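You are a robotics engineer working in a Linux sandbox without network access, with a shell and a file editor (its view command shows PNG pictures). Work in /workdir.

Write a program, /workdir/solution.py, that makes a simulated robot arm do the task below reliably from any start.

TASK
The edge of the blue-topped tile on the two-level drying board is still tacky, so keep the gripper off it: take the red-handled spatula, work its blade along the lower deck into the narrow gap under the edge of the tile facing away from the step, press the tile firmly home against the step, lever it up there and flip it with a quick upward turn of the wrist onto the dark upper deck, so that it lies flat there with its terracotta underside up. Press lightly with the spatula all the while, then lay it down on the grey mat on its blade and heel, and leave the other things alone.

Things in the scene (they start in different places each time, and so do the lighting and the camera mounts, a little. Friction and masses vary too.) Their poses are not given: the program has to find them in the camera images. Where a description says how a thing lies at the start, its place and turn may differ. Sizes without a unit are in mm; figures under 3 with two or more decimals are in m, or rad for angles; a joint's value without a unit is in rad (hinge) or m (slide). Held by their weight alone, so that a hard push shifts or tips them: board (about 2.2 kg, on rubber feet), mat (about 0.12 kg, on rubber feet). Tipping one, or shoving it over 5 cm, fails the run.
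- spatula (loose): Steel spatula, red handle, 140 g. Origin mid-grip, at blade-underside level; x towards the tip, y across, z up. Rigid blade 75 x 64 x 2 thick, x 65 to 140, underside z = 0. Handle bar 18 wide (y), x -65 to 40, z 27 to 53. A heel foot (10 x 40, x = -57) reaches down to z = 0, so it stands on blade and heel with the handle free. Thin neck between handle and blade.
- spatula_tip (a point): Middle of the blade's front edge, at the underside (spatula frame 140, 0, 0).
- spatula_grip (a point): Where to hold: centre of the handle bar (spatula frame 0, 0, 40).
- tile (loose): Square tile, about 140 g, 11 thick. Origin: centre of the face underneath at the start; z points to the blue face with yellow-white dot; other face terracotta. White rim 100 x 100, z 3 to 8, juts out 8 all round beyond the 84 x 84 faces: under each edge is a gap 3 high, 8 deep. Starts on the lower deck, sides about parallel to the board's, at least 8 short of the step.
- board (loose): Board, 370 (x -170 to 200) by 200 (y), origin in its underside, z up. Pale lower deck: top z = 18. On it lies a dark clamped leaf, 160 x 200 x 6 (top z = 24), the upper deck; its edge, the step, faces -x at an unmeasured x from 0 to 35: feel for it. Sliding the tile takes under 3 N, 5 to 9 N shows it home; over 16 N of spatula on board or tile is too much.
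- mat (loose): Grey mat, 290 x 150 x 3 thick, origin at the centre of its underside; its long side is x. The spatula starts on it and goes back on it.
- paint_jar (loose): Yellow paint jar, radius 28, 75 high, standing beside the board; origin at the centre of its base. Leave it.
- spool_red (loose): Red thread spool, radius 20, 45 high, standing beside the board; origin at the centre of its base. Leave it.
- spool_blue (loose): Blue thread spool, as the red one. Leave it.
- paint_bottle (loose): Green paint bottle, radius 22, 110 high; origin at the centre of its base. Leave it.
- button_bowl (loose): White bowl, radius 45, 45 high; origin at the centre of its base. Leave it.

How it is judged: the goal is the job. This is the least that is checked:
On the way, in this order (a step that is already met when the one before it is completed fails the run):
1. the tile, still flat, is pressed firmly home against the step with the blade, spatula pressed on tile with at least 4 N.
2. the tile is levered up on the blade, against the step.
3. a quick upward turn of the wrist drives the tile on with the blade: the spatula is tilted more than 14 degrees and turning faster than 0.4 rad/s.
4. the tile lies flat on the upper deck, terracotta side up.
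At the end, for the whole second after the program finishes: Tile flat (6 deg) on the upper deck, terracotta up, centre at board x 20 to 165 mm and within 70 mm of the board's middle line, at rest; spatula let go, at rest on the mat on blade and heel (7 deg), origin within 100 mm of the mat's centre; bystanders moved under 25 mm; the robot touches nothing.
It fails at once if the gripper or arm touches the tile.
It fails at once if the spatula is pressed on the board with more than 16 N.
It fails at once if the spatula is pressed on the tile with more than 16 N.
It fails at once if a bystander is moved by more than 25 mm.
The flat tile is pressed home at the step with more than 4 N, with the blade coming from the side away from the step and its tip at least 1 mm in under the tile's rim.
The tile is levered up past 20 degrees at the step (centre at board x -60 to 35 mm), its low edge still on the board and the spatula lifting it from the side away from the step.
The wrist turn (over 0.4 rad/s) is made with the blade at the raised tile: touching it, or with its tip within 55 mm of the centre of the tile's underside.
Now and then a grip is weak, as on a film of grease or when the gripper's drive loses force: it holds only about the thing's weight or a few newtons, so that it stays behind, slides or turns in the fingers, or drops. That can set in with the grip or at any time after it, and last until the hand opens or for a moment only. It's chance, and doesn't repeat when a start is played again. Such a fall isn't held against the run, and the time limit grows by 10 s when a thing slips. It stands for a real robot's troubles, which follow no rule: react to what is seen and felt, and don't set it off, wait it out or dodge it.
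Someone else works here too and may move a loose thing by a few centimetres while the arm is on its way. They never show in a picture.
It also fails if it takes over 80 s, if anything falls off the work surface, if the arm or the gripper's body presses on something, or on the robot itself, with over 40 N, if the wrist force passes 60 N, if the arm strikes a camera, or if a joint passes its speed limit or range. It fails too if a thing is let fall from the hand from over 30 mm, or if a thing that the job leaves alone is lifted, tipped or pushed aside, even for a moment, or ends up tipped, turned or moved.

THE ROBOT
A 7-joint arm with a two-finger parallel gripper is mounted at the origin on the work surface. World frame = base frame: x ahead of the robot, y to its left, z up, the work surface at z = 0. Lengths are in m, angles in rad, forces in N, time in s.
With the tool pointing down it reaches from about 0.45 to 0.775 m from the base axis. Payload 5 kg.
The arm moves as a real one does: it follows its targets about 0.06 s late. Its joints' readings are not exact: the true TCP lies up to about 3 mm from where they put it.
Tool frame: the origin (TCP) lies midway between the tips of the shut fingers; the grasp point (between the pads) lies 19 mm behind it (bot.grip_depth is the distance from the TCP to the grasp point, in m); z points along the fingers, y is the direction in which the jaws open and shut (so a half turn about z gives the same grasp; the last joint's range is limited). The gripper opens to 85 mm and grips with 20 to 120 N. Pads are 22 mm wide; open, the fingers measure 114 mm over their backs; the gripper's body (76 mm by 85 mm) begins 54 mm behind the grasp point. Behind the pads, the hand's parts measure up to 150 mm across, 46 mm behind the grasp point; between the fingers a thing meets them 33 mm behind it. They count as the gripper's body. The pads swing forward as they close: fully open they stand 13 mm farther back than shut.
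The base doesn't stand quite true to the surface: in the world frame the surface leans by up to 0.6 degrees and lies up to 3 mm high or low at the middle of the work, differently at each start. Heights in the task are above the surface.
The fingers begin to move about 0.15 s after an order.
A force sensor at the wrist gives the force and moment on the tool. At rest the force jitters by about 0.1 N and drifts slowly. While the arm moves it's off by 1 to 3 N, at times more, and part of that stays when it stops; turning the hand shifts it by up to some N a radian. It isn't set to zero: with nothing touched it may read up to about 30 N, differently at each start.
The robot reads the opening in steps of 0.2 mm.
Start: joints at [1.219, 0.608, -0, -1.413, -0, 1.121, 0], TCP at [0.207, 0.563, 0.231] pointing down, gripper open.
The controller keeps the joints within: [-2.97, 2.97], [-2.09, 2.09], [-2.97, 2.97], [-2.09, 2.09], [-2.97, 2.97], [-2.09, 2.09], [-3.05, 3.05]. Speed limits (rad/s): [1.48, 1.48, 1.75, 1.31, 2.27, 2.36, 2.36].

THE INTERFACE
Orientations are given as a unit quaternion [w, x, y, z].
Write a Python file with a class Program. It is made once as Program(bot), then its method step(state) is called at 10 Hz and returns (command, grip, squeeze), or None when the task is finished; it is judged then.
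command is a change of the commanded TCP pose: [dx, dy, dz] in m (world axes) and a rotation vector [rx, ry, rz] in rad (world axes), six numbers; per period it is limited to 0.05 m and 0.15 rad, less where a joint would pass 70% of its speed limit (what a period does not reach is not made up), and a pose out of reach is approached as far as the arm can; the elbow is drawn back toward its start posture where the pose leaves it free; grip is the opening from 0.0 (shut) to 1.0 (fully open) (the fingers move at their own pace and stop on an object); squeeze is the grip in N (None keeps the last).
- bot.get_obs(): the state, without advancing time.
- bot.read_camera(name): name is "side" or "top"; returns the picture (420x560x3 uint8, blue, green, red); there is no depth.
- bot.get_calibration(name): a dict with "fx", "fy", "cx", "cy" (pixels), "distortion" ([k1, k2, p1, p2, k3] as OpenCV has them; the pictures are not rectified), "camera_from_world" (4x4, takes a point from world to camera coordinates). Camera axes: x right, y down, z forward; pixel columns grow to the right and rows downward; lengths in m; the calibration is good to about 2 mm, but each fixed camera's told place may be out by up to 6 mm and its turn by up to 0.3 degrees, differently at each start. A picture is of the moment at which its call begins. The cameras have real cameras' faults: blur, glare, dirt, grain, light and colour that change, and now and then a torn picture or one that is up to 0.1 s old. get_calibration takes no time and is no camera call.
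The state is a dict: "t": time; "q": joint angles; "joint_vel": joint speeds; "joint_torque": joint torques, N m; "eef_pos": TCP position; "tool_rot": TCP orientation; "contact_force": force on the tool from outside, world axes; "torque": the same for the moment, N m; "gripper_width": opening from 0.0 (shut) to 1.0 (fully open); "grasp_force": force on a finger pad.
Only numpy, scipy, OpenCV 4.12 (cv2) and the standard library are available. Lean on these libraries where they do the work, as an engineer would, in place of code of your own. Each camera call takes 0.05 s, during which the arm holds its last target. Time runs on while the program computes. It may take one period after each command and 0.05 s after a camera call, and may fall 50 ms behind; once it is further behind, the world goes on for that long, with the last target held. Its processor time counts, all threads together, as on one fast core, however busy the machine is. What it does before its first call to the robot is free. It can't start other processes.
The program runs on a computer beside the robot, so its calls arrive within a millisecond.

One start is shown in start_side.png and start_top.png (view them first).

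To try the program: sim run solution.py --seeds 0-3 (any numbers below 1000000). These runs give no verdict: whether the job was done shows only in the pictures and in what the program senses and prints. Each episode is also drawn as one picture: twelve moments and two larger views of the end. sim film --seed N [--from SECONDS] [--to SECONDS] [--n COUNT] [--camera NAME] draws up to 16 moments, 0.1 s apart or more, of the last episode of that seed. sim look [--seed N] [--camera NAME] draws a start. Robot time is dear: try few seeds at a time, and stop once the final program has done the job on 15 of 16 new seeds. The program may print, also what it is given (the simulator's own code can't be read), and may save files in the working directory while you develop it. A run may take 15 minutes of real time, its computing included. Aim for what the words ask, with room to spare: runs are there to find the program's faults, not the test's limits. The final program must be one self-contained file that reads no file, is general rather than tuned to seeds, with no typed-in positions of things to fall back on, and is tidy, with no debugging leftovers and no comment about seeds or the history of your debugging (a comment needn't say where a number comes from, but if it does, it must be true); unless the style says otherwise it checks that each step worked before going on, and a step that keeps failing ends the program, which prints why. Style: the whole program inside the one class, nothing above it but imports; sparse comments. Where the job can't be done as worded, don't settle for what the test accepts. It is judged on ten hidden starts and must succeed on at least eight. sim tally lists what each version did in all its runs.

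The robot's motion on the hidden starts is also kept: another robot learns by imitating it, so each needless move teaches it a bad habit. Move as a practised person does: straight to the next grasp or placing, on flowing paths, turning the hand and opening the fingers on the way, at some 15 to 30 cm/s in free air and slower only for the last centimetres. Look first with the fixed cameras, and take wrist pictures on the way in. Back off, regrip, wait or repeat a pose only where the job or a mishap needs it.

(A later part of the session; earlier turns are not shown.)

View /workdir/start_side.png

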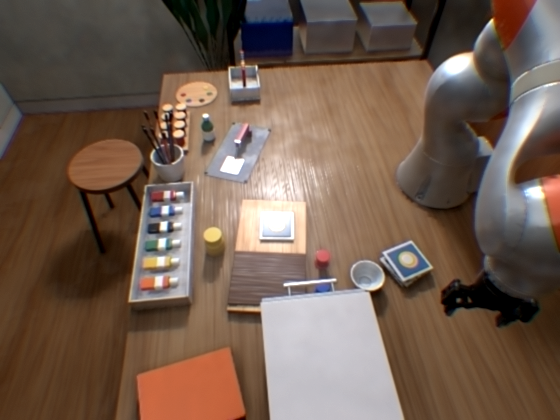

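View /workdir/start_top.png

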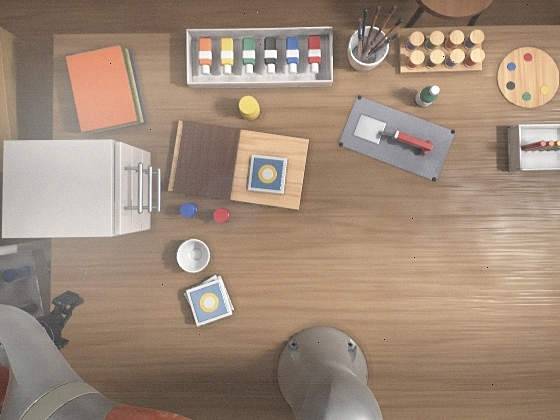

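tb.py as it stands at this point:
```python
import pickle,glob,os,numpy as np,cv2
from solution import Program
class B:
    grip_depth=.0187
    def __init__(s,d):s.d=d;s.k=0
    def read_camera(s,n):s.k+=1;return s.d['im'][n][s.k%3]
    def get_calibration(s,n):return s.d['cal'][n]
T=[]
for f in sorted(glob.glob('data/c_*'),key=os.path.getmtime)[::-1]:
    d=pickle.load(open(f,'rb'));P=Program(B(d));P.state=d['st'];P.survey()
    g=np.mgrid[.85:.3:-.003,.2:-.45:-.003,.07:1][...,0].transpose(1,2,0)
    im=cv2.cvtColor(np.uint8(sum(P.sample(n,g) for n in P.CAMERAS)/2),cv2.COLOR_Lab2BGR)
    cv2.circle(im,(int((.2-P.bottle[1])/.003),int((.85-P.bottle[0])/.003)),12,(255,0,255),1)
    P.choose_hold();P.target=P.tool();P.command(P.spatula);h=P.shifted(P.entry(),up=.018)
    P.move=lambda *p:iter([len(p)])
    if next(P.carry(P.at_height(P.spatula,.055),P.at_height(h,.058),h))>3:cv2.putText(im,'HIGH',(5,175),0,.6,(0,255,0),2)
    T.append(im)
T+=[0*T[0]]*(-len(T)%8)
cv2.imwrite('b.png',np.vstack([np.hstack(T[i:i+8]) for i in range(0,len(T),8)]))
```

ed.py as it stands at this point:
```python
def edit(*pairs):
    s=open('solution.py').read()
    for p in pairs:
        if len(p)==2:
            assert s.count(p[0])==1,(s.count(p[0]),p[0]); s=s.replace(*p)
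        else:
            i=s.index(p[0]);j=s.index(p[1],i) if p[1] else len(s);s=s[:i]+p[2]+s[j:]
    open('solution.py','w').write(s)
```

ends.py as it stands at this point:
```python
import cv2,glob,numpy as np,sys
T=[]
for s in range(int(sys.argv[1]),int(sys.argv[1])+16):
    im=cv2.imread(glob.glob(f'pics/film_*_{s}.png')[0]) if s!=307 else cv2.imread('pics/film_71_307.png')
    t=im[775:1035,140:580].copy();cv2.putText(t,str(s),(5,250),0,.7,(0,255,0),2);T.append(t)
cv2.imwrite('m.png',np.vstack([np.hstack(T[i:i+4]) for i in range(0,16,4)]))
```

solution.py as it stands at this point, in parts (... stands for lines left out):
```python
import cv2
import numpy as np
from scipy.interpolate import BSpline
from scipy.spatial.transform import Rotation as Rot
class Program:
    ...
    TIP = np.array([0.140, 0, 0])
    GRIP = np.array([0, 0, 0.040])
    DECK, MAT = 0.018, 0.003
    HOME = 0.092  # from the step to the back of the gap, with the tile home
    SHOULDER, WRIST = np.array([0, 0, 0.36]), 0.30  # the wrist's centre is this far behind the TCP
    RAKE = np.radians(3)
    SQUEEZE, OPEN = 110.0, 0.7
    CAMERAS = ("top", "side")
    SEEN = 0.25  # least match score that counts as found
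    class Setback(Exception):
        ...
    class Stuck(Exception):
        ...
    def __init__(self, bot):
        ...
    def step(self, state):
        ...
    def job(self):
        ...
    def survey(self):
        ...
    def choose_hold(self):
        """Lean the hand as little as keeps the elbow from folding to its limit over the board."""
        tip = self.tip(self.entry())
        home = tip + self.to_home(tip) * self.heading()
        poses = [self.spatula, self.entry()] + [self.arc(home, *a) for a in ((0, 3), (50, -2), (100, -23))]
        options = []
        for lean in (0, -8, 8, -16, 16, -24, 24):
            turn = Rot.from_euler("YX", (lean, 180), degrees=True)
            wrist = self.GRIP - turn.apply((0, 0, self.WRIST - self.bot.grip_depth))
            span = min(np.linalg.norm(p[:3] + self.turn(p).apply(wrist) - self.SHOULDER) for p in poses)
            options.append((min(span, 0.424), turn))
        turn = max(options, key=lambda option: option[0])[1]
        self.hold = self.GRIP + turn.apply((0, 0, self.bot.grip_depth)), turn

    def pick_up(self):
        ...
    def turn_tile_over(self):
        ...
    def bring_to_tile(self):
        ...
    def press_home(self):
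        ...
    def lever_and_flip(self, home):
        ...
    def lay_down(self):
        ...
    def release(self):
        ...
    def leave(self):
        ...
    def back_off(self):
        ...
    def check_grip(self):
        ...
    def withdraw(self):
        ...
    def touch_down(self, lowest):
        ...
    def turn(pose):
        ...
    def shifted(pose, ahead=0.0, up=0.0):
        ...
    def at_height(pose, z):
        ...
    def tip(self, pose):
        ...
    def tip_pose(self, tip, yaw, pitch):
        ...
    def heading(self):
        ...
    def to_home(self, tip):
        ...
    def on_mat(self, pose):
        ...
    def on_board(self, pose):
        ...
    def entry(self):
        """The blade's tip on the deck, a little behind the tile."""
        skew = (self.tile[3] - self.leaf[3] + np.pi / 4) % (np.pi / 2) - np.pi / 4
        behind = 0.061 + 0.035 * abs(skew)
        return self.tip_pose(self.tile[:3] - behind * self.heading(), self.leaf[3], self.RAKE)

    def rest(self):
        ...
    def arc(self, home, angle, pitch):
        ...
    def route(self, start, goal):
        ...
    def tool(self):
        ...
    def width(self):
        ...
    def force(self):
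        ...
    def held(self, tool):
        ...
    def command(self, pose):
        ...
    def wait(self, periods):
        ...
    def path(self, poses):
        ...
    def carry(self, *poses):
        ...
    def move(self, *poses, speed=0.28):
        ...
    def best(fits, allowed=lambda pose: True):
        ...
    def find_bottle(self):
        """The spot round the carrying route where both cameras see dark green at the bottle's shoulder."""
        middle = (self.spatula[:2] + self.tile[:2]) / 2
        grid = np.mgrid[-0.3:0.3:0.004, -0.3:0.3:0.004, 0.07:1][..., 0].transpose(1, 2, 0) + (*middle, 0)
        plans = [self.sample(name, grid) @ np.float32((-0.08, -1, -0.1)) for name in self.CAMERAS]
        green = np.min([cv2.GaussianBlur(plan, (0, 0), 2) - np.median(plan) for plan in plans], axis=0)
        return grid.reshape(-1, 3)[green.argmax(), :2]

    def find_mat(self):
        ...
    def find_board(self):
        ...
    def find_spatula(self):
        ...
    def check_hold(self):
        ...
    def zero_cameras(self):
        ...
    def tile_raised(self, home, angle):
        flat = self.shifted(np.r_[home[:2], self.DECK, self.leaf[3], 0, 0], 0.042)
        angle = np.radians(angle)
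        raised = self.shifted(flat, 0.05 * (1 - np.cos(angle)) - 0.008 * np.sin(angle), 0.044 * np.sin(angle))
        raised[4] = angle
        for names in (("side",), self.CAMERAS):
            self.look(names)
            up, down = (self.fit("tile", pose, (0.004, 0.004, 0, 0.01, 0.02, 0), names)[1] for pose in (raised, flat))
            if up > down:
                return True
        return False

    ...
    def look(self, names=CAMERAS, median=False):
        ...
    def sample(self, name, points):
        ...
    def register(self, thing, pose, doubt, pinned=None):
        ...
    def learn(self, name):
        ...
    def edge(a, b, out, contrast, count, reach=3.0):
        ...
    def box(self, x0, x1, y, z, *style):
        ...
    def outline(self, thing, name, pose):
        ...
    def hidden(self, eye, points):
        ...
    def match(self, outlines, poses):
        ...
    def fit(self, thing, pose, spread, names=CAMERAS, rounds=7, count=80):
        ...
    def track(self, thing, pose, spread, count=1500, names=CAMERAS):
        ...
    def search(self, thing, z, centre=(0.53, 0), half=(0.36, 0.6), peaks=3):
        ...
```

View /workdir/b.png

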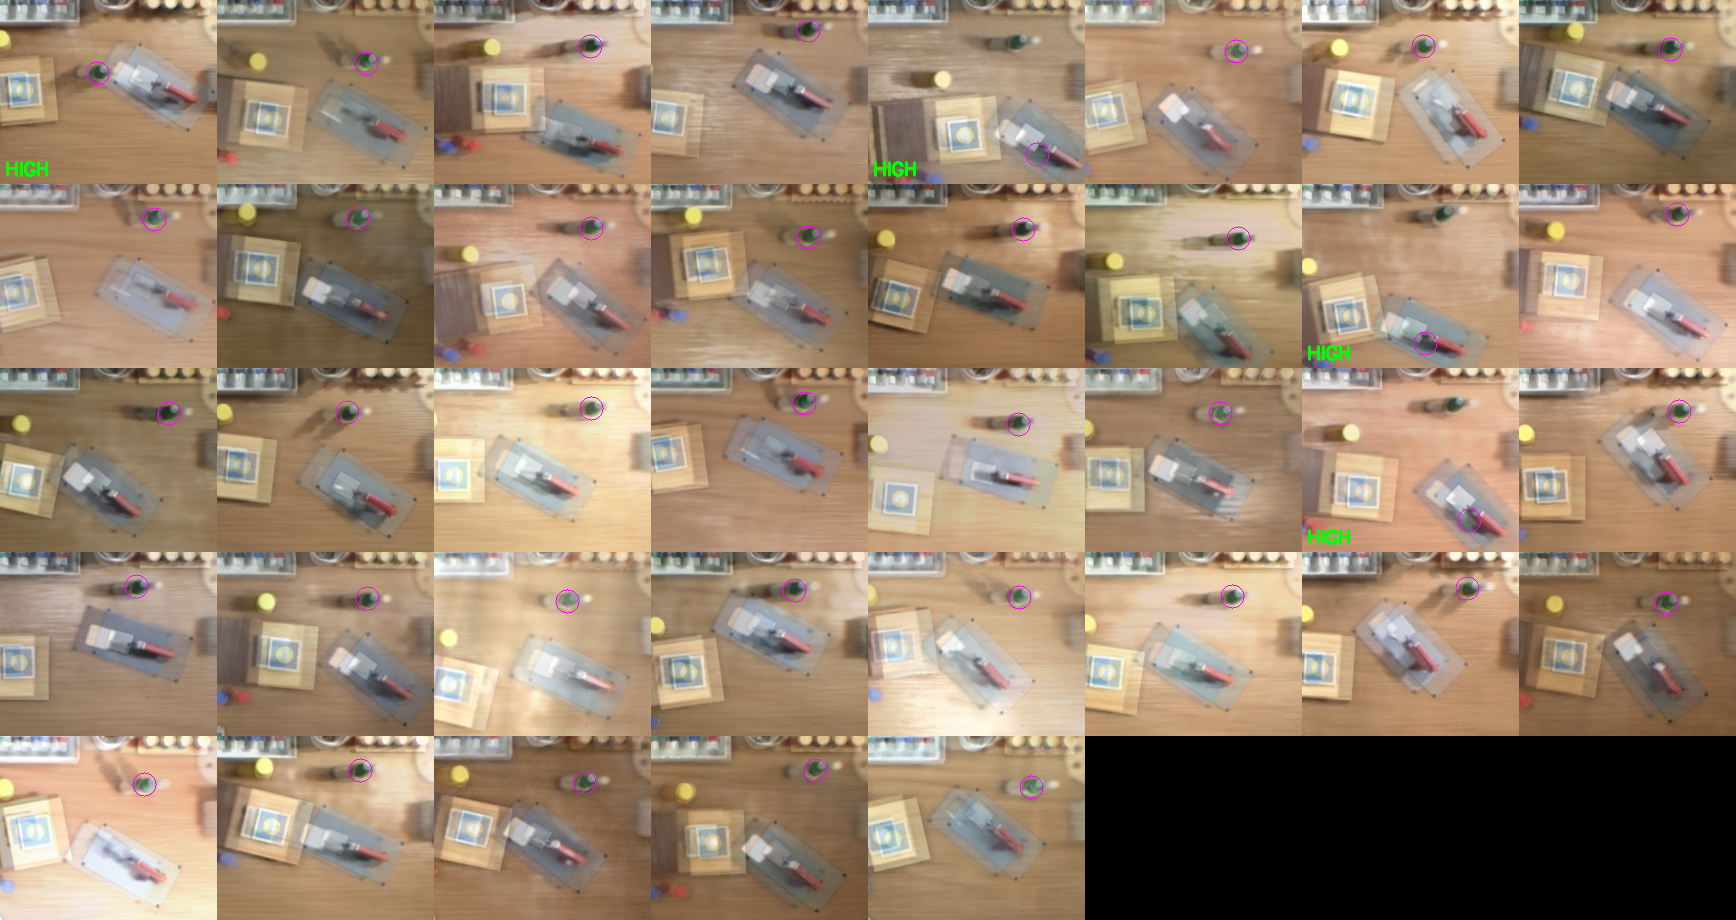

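```bash
cd /workdir; sed -i 's/np.mgrid\[-0.3:0.3:0.004, -0.3:0.3:0.004/np.mgrid[-0.4:0.4:0.004, -0.3:0.3:0.004/' solution.py; python3 tb.py; sim run solution.py --seeds 310 | tee o.txt; python3 -c "
import cv2,numpy as np,re
a=cv2.imread('b.png');f=cv2.imread(re.search(r'/workdir\S+png',open('o.txt').read())[0])[675:]
cv2.imwrite('b.png',np.vstack([a,np.pad(f,((0,0),(0,a.shape[1]-f.shape[1]),(0,0)))]))"
```

View /workdir/b.png

```text
seed 310: ran (21.64 s, 0.49 s of it while the program computed)
  peaks (forces smoothed over 0.04 s; joint_speed as a share of its limit): {'wrist_N': 7.89, 'joint_speed': 0.52}
  printed:
    12.8 s: tile home, pushing with 7.8 N
    Done: tile flipped, spatula back on the mat
seed 310 drawn, picture: /workdir/pics/film_82_310.png
1 run
```

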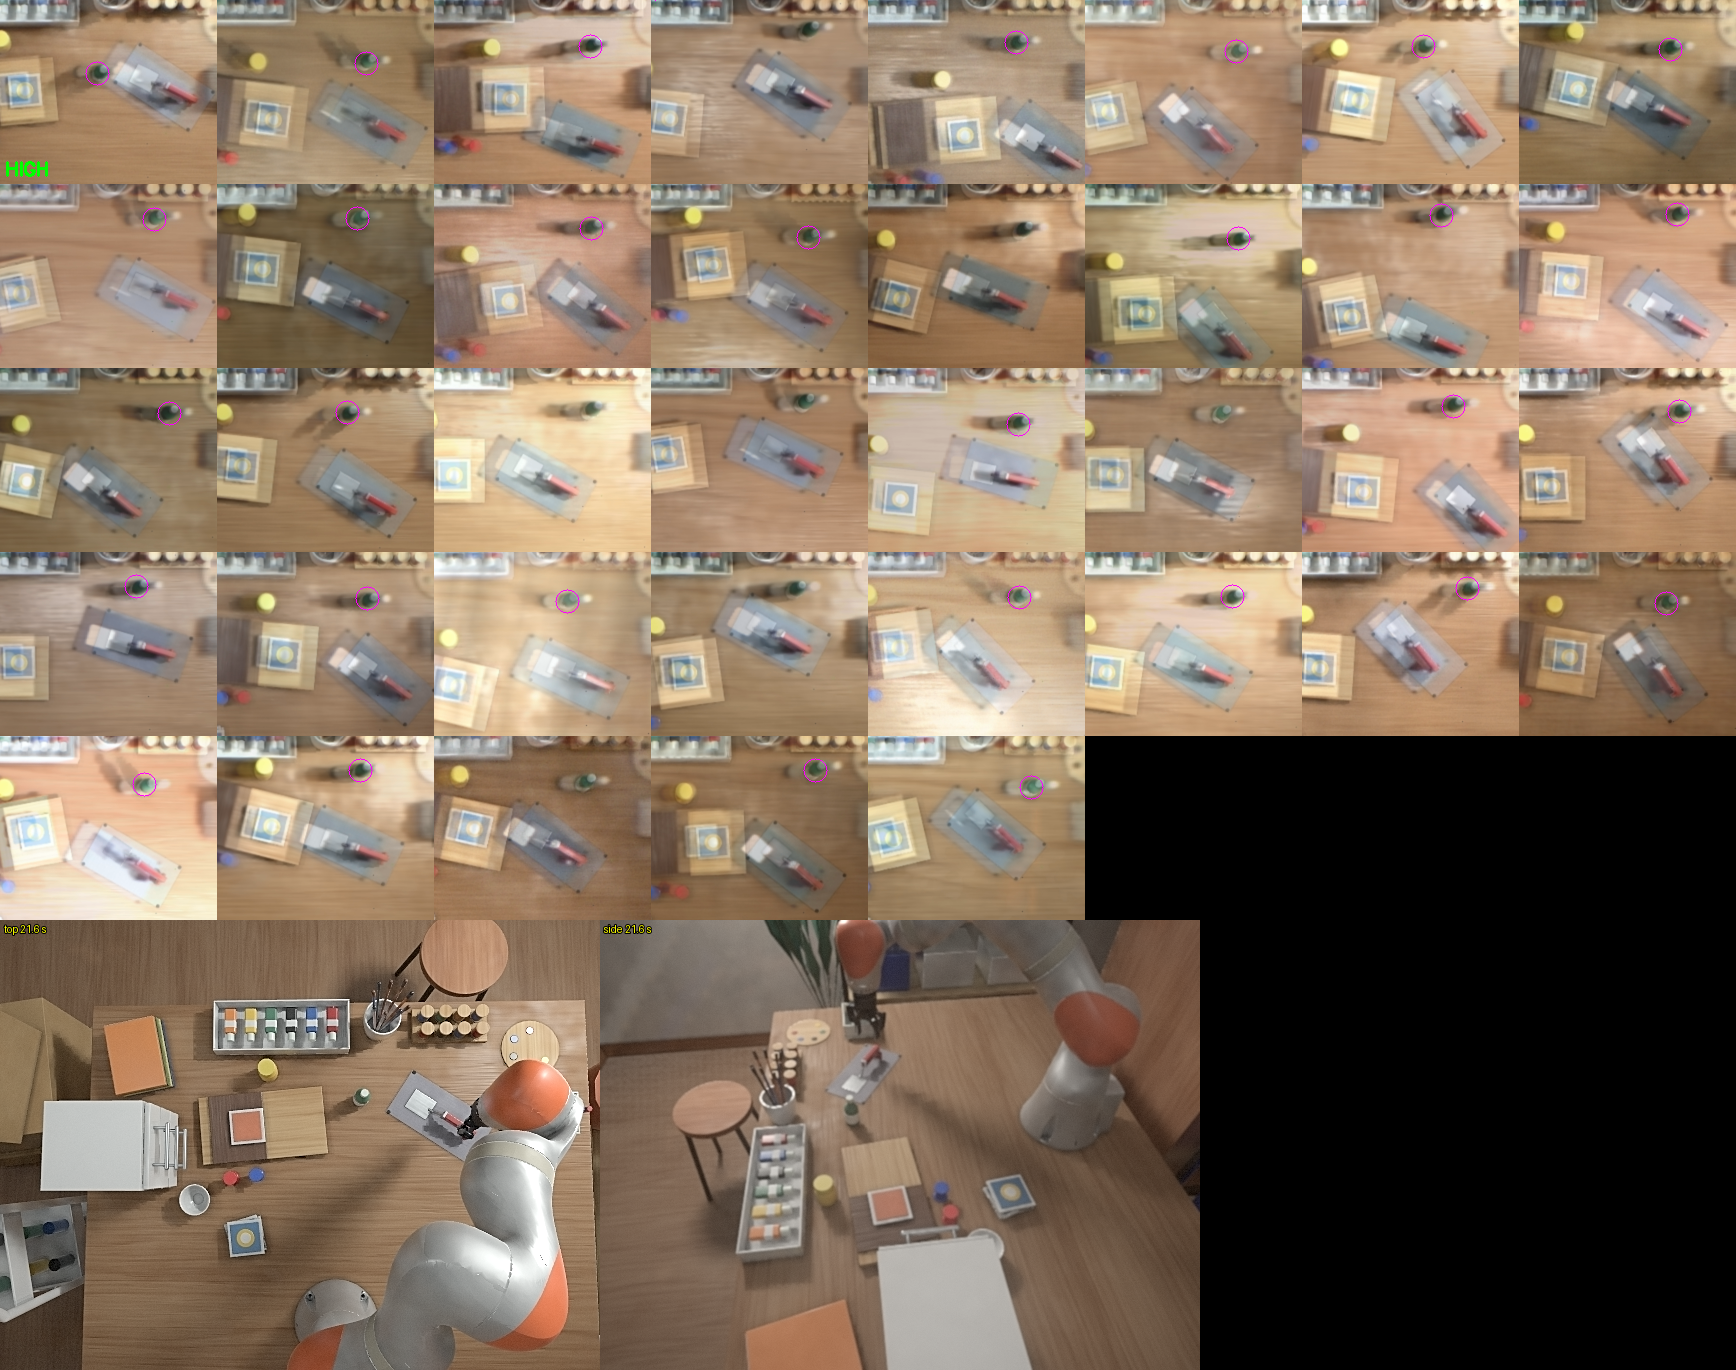

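```bash
cd /workdir; sim film --seed 310 --from 6 --to 18 --n 16 --camera side > o.txt; cat o.txt; python3 - <<'E'
import cv2,numpy as np,re,pickle,glob,os
f=cv2.imread(re.search(r'/workdir\S+png',open('o.txt').read())[0])
T=[cv2.resize(f[i*225+40:i*225+140,j*300+95:j*300+185],None,fx=4,fy=4,interpolation=cv2.INTER_CUBIC) for i in range(4) for j in range(4)]
cv2.imwrite('b.png',np.vstack([np.hstack(T[i:i+4]) for i in range(0,16,4)]))
exec(open('tb.py').read().split('T=[]')[0])
for f in sorted(glob.glob('data/c_*'),key=os.path.getmtime)[::-1][:1]:
    d=pickle.load(open(f,'rb'));P=Program(B(d));P.state=d['st'];P.survey()
    for p in (P.spatula,P.entry()):print(p,P.turn(p).inv().apply(np.r_[P.bottle,0]-p[:3]))
E
```

View /workdir/b.png

```text
picture: /workdir/pics/part_2_310.png
[ 0.58046817 -0.33987545  0.003       1.09264371  0.          0.        ] [ 0.24164515  0.06889809 -0.003     ]
[ 0.60913136 -0.0720062   0.02532703  1.69292248  0.05235988  0.        ] [-0.02270485 -0.01856322 -0.0265517 ]
```

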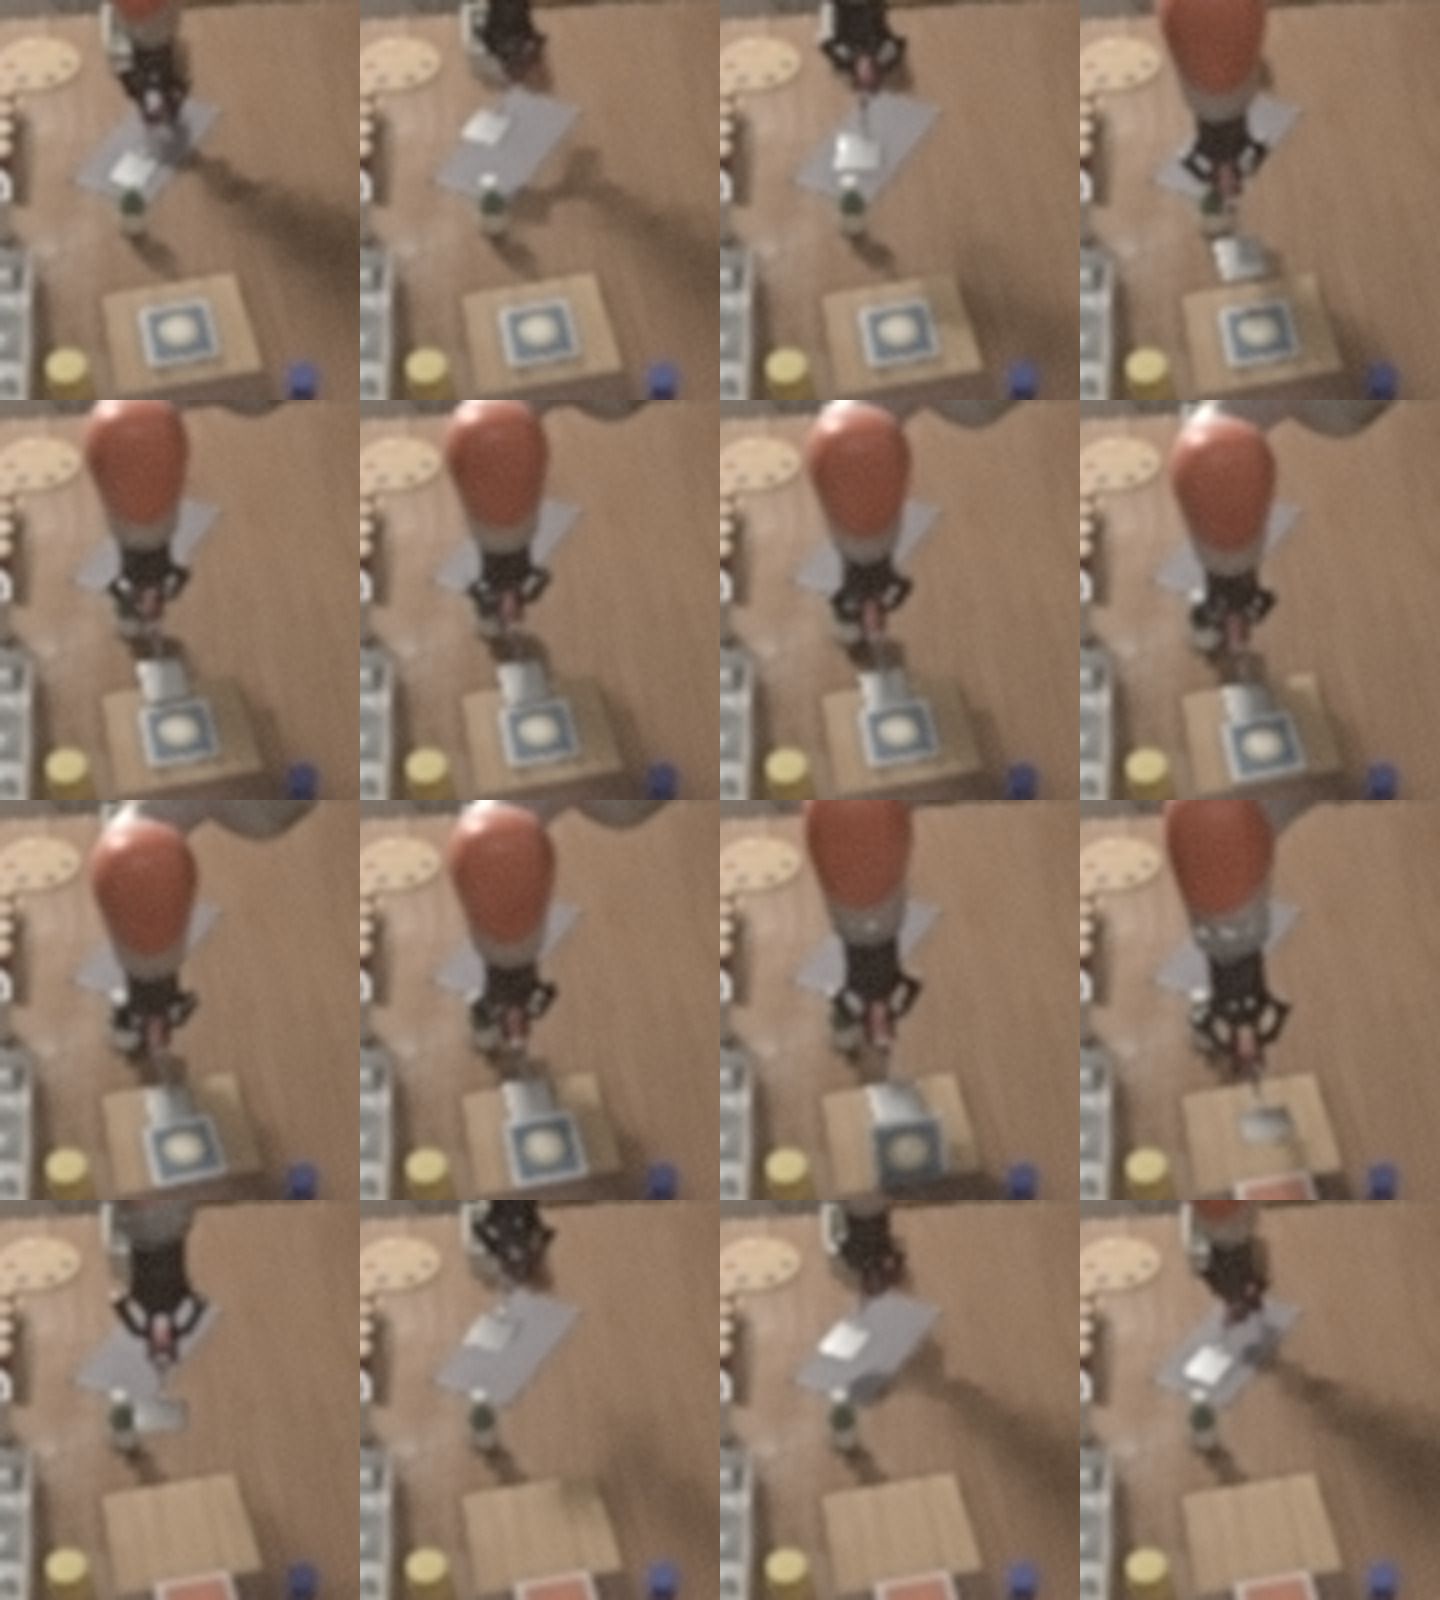

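```bash
cd /workdir; python3 - <<'E'
from ed import edit
edit(
('''        return grid.reshape''','''        green[np.linalg.norm(grid, axis=2) > 0.86] = -np.inf  # out of the hand's reach
        return grid.reshape'''),
('''a little behind the tile."""''','''a little behind the tile, off centre if the bottle is close."""'''),
('''        return self.tip_pose(self.tile[:3] - behind * self.heading(), self.leaf[3], self.RAKE)
''','''        x, y = self.to_bottle(np.r_[self.tile[:3], self.leaf[3:]])
        aside = -np.sign(y) * np.clip(0.11 - abs(y), 0, 0.03) if -0.31 < x < 0 else 0
        return self.tip_pose(self.tile[:3] + self.turn(self.leaf).apply((-behind, aside, 0)), self.leaf[3], self.RAKE)

    def to_bottle(self, pose):
        return self.turn(pose).inv().apply(np.r_[self.bottle - pose[:2], 0])[:2]
'''),
('''as little as keeps the elbow from folding to its limit over the board."""
''','''as little as keeps it off the bottle and the elbow from folding to its limit."""
        leans = (0, -8, 8, -16, 16, -24, 24)
        x, y = self.to_bottle(self.entry())
        if -0.085 < x < 0.1 and abs(y) < 0.095:
            if abs(y) < (0.042 if x < 0 else 0.06):
                raise self.Stuck("the bottle leaves no room to work behind the tile")
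            leans = (24,) if x < 0.02 else (-24,)
'''),
('for lean in (0, -8, 8, -16, 16, -24, 24):','for lean in leans:'),
('''        flat = self.shifted(np.r_[home[:2], self.DECK, self.leaf[3], 0, 0], 0.042)
''','''        flat = self.shifted(np.r_[self.tile[:3], self.leaf[3:]], (home - self.tile[:3]) @ self.heading() + 0.042)
'''),
)
E
python3 tb.py; cp b.png b0.png; sim run solution.py --seeds 310; sim film --seed 310 --from 6 --to 18 --n 16 --camera side > o.txt; python3 - <<'E'
import cv2,numpy as np,re
f=cv2.imread(re.search(r'/workdir\S+png',open('o.txt').read())[0])
T=[cv2.resize(f[i*225+50:i*225+140,j*300+105:j*300+177],None,fx=3,fy=3,interpolation=cv2.INTER_CUBIC) for i in range(4) for j in range(4)]
f=np.vstack([np.hstack(T[i:i+8]) for i in (0,8)]);a=cv2.imread('b0.png')
cv2.imwrite('b.png',np.vstack([a[:,:f.shape[1]],f]))
E
```

View /workdir/b.png

```text
seed 310: ran (22.04 s, 0.49 s of it while the program computed)
  peaks (forces smoothed over 0.04 s; joint_speed as a share of its limit): {'wrist_N': 8.44, 'joint_speed': 0.46}
  printed:
    13.2 s: tile home, pushing with 8.4 N
    Done: tile flipped, spatula back on the mat
seed 310 drawn, picture: /workdir/pics/film_83_310.png
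1 run
```

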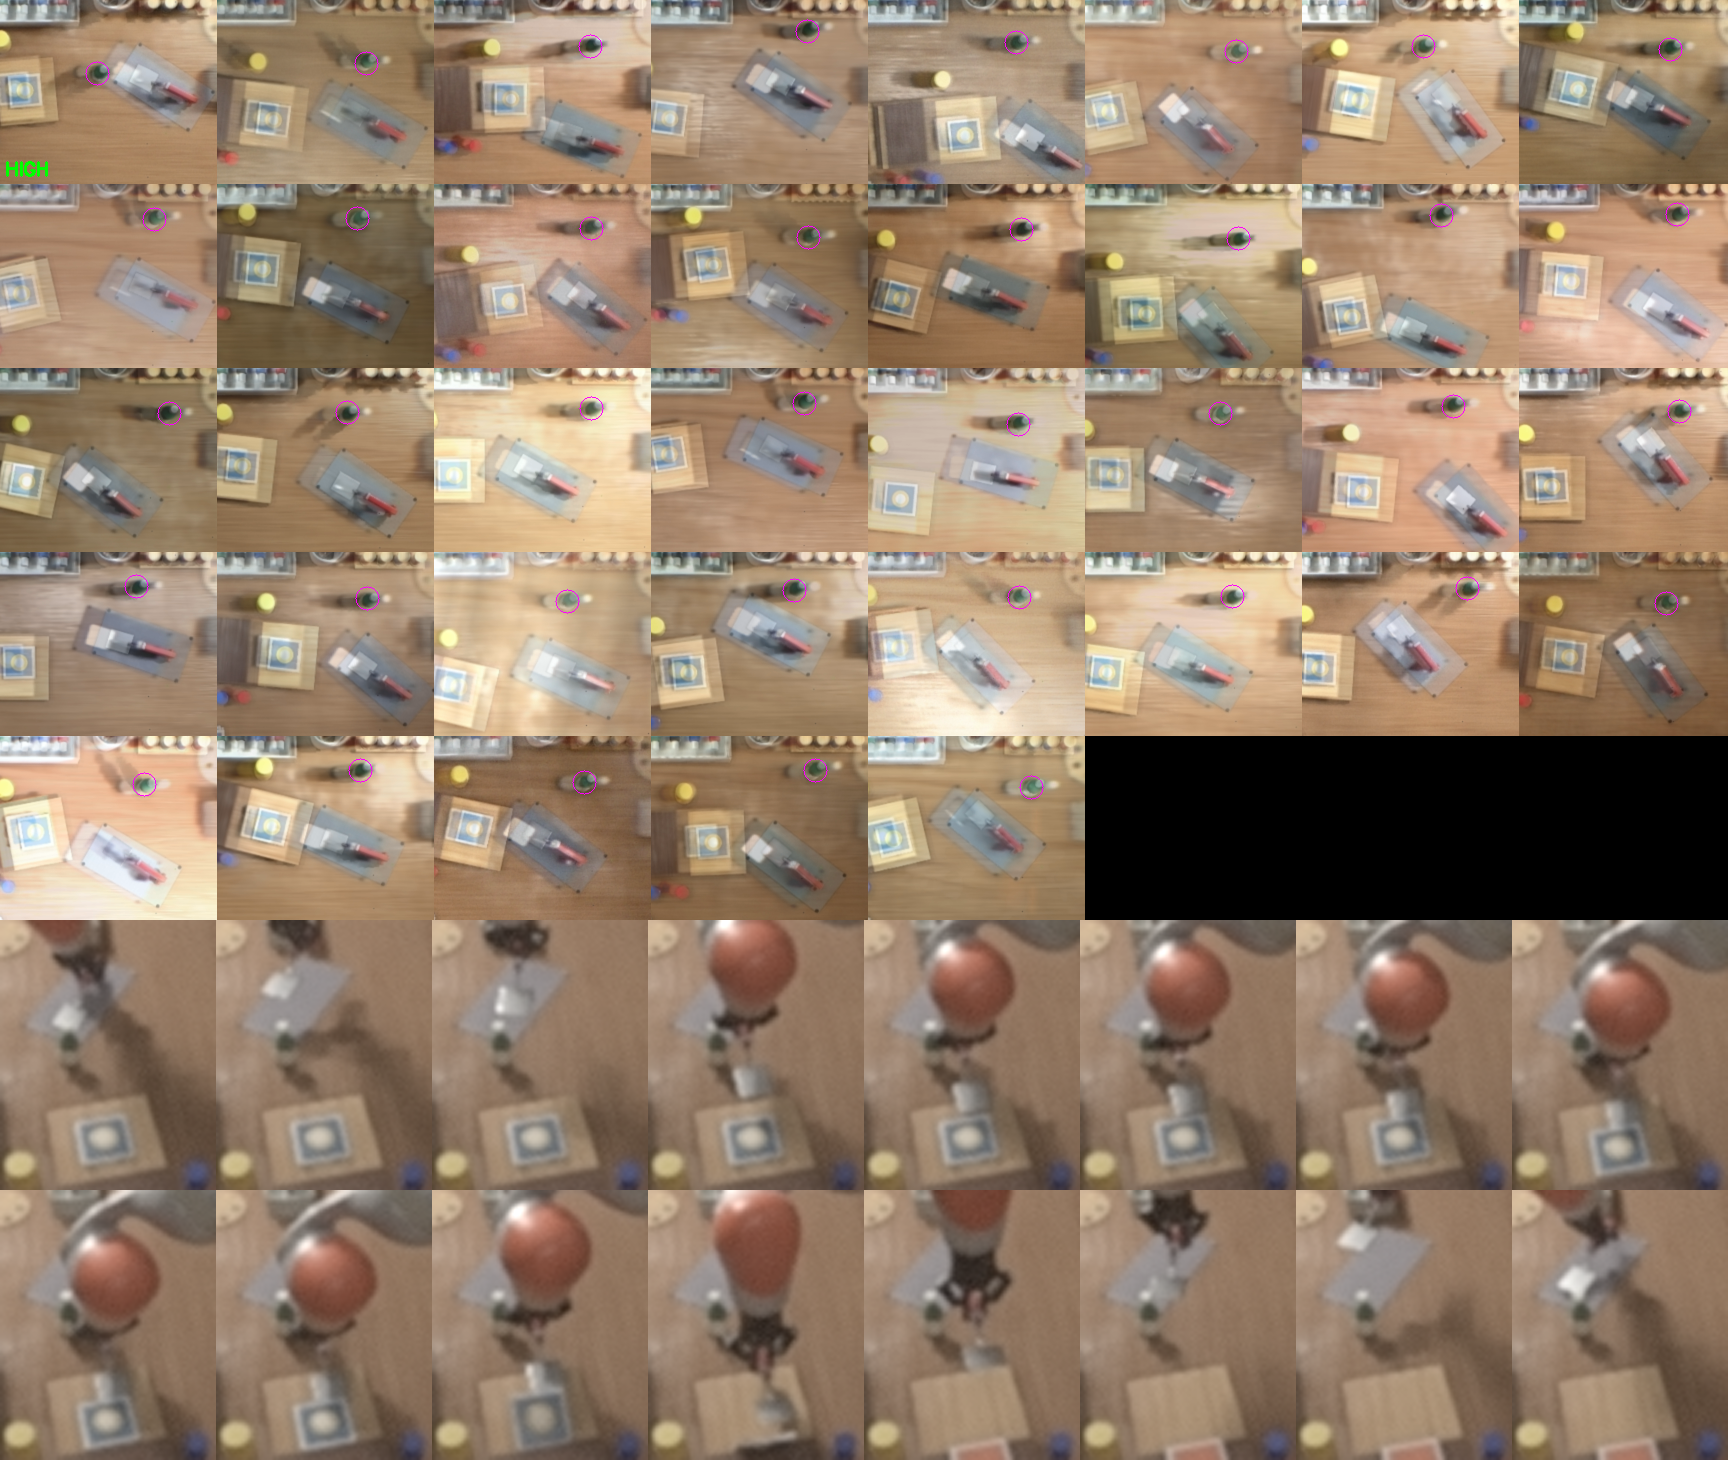

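```bash
cd /workdir; python3 - <<'E'
from ed import edit
edit(('''        green[np.linalg.norm(grid''','''        return grid.reshape''','''        out_of_reach = np.linalg.norm(grid, axis=2) > 0.86
        over_mat = np.all(np.abs((grid - self.mat[:3]) @ self.turn(self.mat).as_matrix()) < (0.145, 0.075, 1), axis=2)
        green[out_of_reach | over_mat] = -np.inf
'''))
E
python3 tb.py; cmp b.png b0.png && echo same detections; sim run solution.py --seeds 500-507 | sed 's/(forces.*limit)//' | grep -v -E "drawn|printed"
```

```text
same detections
seed 500: ran (20.37 s, 0.52 s of it while the program computed)
  peaks : {'wrist_N': 9.06, 'joint_speed': 0.44}
    12.2 s: tile home, pushing with 8.2 N
    Done: tile flipped, spatula back on the mat
seed 501: ran (18.84 s, 0.49 s of it while the program computed)
  peaks : {'wrist_N': 9.13, 'joint_speed': 0.47}
    11.1 s: tile home, pushing with 8.3 N
    Done: tile flipped, spatula back on the mat
seed 502: ran (24.37 s, 0.53 s of it while the program computed)
  peaks : {'wrist_N': 8.98, 'joint_speed': 0.48}
    6.0 s: the grip has gone weak
    16.7 s: tile home, pushing with 8.3 N
    Done: tile flipped, spatula back on the mat
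seed 503: ran (19.14 s, 0.49 s of it while the program computed)
  peaks : {'wrist_N': 14.35, 'joint_speed': 0.53}
    11.6 s: tile home, pushing with 8.3 N
    Done: tile flipped, spatula back on the mat
seed 504: ran (18.42 s, 0.57 s of it while the program computed)
  peaks : {'wrist_N': 13.61, 'joint_speed': 0.61}
    10.9 s: tile home, pushing with 8.8 N
    Done: tile flipped, spatula back on the mat
seed 505: ran (19.13 s, 0.58 s of it while the program computed)
  peaks : {'wrist_N': 8.88, 'joint_speed': 0.47}
    11.3 s: tile home, pushing with 8.2 N
    Done: tile flipped, spatula back on the mat
seed 506: ran (19.06 s, 0.51 s of it while the program computed)
  peaks : {'wrist_N': 9.36, 'joint_speed': 0.7}
    11.4 s: tile home, pushing with 8.5 N
    Done: tile flipped, spatula back on the mat
seed 507: ran (18.95 s, 0.5 s of it while the program computed)
  peaks : {'wrist_N': 14.58, 'joint_speed': 0.54}
    11.3 s: tile home, pushing with 8.9 N
    Done: tile flipped, spatula back on the mat
8 run
```

```bash
cd /workdir; sim run solution.py --seeds 508-515 | sed 's/(forces.*limit)//' | grep -v -E "drawn|printed"; python3 - <<'E'
import cv2,glob,numpy as np
T=[]
for s in range(500,516):
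    im=cv2.imread(glob.glob(f'pics/film_*_{s}.png')[0])
    z=lambda a:cv2.resize(a[50:180,90:220],None,fx=2.4,fy=2.4,interpolation=cv2.INTER_CUBIC)
    t=np.hstack([z(im[:225,:300]),z(im[450:675,900:])]);cv2.putText(t,str(s),(5,300),0,.7,(0,255,0),2);T.append(t)
T+=[0*T[0]]*2
cv2.imwrite('e.png',np.vstack([np.hstack(T[i:i+3]) for i in range(0,18,3)]))
E
```

View /workdir/e.png

```text
seed 508: ran (18.43 s, 0.48 s of it while the program computed)
  peaks : {'wrist_N': 10.12, 'joint_speed': 0.53}
    10.9 s: tile home, pushing with 8.5 N
    Done: tile flipped, spatula back on the mat
seed 509: ran (19.37 s, 0.53 s of it while the program computed)
  peaks : {'wrist_N': 8.92, 'joint_speed': 0.45}
    11.7 s: tile home, pushing with 8.4 N
    Done: tile flipped, spatula back on the mat
seed 510: ran (18.54 s, 0.49 s of it while the program computed)
  peaks : {'wrist_N': 9.42, 'joint_speed': 0.5}
    11.0 s: tile home, pushing with 8.3 N
    Done: tile flipped, spatula back on the mat
seed 511: ran (18.72 s, 0.47 s of it while the program computed)
  peaks : {'wrist_N': 13.91, 'joint_speed': 0.56}
    11.1 s: tile home, pushing with 8.4 N
    Done: tile flipped, spatula back on the mat
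seed 512: ran (30.88 s, 0.53 s of it while the program computed)
  peaks : {'wrist_N': 10.77, 'joint_speed': 0.56}
    6.4 s: the grip has gone weak
    12.5 s: the grip has gone weak
    23.0 s: tile home, pushing with 9.8 N
    Done: tile flipped, spatula back on the mat
seed 513: ran (18.34 s, 0.49 s of it while the program computed)
  peaks : {'wrist_N': 11.66, 'joint_speed': 0.47}
    10.8 s: tile home, pushing with 8.3 N
    Done: tile flipped, spatula back on the mat
seed 514: ran (18.52 s, 0.47 s of it while the program computed)
  peaks : {'wrist_N': 9.51, 'joint_speed': 0.42}
    10.9 s: tile home, pushing with 8.8 N
    Done: tile flipped, spatula back on the mat
seed 515: ran (19.42 s, 0.47 s of it while the program computed)
  peaks : {'wrist_N': 8.65, 'joint_speed': 0.45}
    11.6 s: tile home, pushing with 8.2 N
    Done: tile flipped, spatula back on the mat
8 run
```

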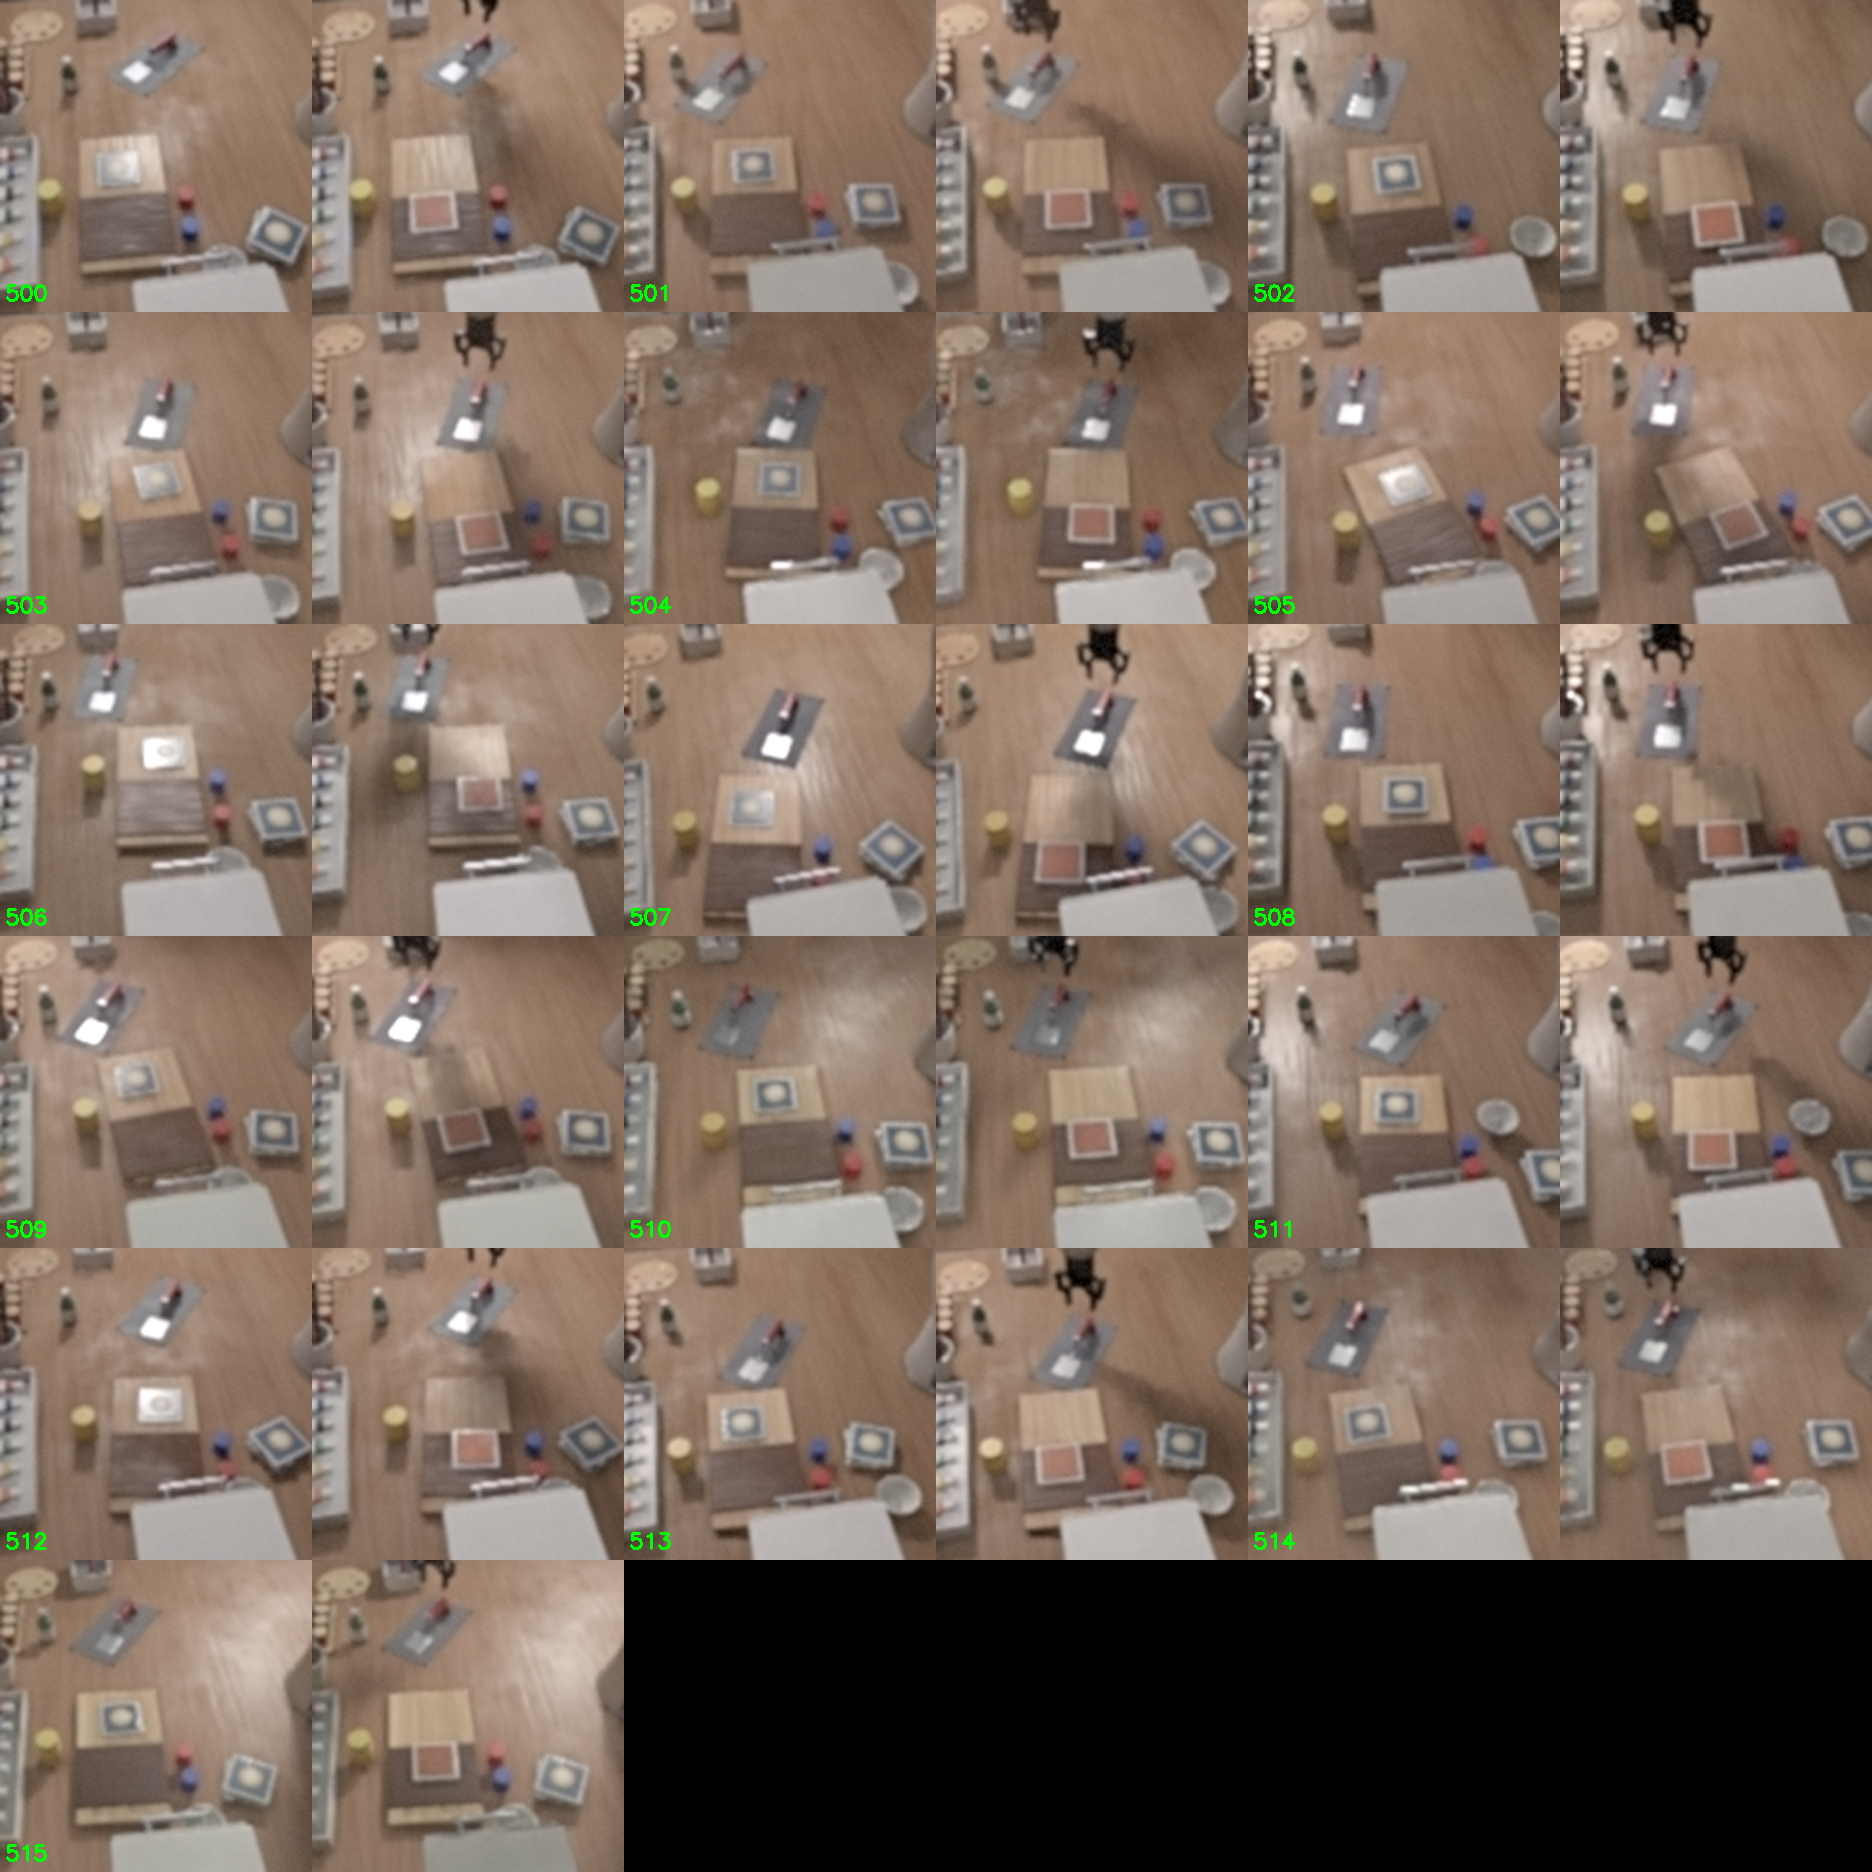

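```bash
cd /workdir; cat solution.py > probe.py; cat >> probe.py <<'E'

_B=Program
class Program(_B):
    f0=None
    def survey(s):
        super().survey(); s.spatula=s.spatula+(.028,-.018,0,.12,0,0); s.tile=s.tile+(.025,-.012,0,0,0,0)
    def step(s,st):
        if s.f0 is None:s.f0=st['contact_force']
        f=st['contact_force']-s.f0
        if np.linalg.norm(f)>7:print('%.1f'%st['t'],f.round(1),st['eef_pos'].round(3))
        return super().step(st)
    def lever_and_flip(s,h):
        o=[]
        for c in super().lever_and_flip(h):
            yield c
            o.append('%.2f:%.1f/%.1fN'%(s.state['t'],-np.degrees(s.held(s.tool())[4]),np.linalg.norm(s.force())))
        print(*o[7:])
E
sim run probe.py --seeds 507; sim tally | tail -8; mkdir -p dev; mv $(ls *.py *.sh *.txt *.png | grep -v -E '^(solution.py|start_)') data dev/; grep -n -i -E "note|seed|debug|open\(" solution.py; awk 'length>120' solution.py; wc -l solution.py; ls
```

```text
seed 507: ran (20.47 s, 0.52 s of it while the program computed)
  peaks (forces smoothed over 0.04 s; joint_speed as a share of its limit): {'wrist_N': 14.72, 'joint_speed': 0.54}
  printed:
    6.2 [-2.9  0.5 15.2] [ 0.403 -0.154  0.024]
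    12.6 [-0.9 -6.5  3.1] [0.524 0.011 0.045]
    12.7 [-1.2 -8.4  3.7] [0.525 0.011 0.045]
    12.8 [-1.3 -9.3  3.9] [0.525 0.011 0.045]
    12.8 s: tile home, pushing with 9.2 N
    13.67:0.4/1.9N 13.77:1.2/1.6N 13.87:3.2/0.4N 13.97:7.2/1.0N 14.07:12.5/0.8N 14.17:18.0/1.0N 14.27:21.8/2.8N 14.37:23.3/1.2N 14.47:23.5/0.2N
    Done: tile flipped, spatula back on the mat
seed 507 drawn, picture: /workdir/pics/film_100_507.png
1 run
version 11, solution.py: 6 runs, on seeds 200-205; peak wrist force 11 N, highest fall 16 mm, largest shift of a thing to be left alone 0 mm
version 12, dbg.py: 1 runs, on seeds 201; peak wrist force 11 N, highest fall 13 mm, largest shift of a thing to be left alone 0 mm
version 13, solution.py: 16 runs, on seeds 300-315; peak wrist force 13 N, highest fall 16 mm, largest shift of a thing to be left alone 170 mm
version 14, solution.py: 1 runs, on seeds 310; peak wrist force 8 N, highest fall 11 mm, largest shift of a thing to be left alone 171 mm
version 15, solution.py: 1 runs, on seeds 310; peak wrist force 8 N, highest fall 14 mm, largest shift of a thing to be left alone 34 mm
version 16, solution.py: 1 runs, on seeds 310; peak wrist force 8 N, highest fall 15 mm, largest shift of a thing to be left alone 0 mm
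version 17, solution.py as it stands: 16 runs, on seeds 500-515; peak wrist force 15 N, highest fall 17 mm, largest shift of a thing to be left alone 0 mm
version 18, probe.py: 1 runs, on seeds 507; peak wrist force 15 N, highest fall 16 mm, largest shift of a thing to be left alone 0 mm
692 solution.py
dev
pics
solution.py
start_side.png
start_top.png
```

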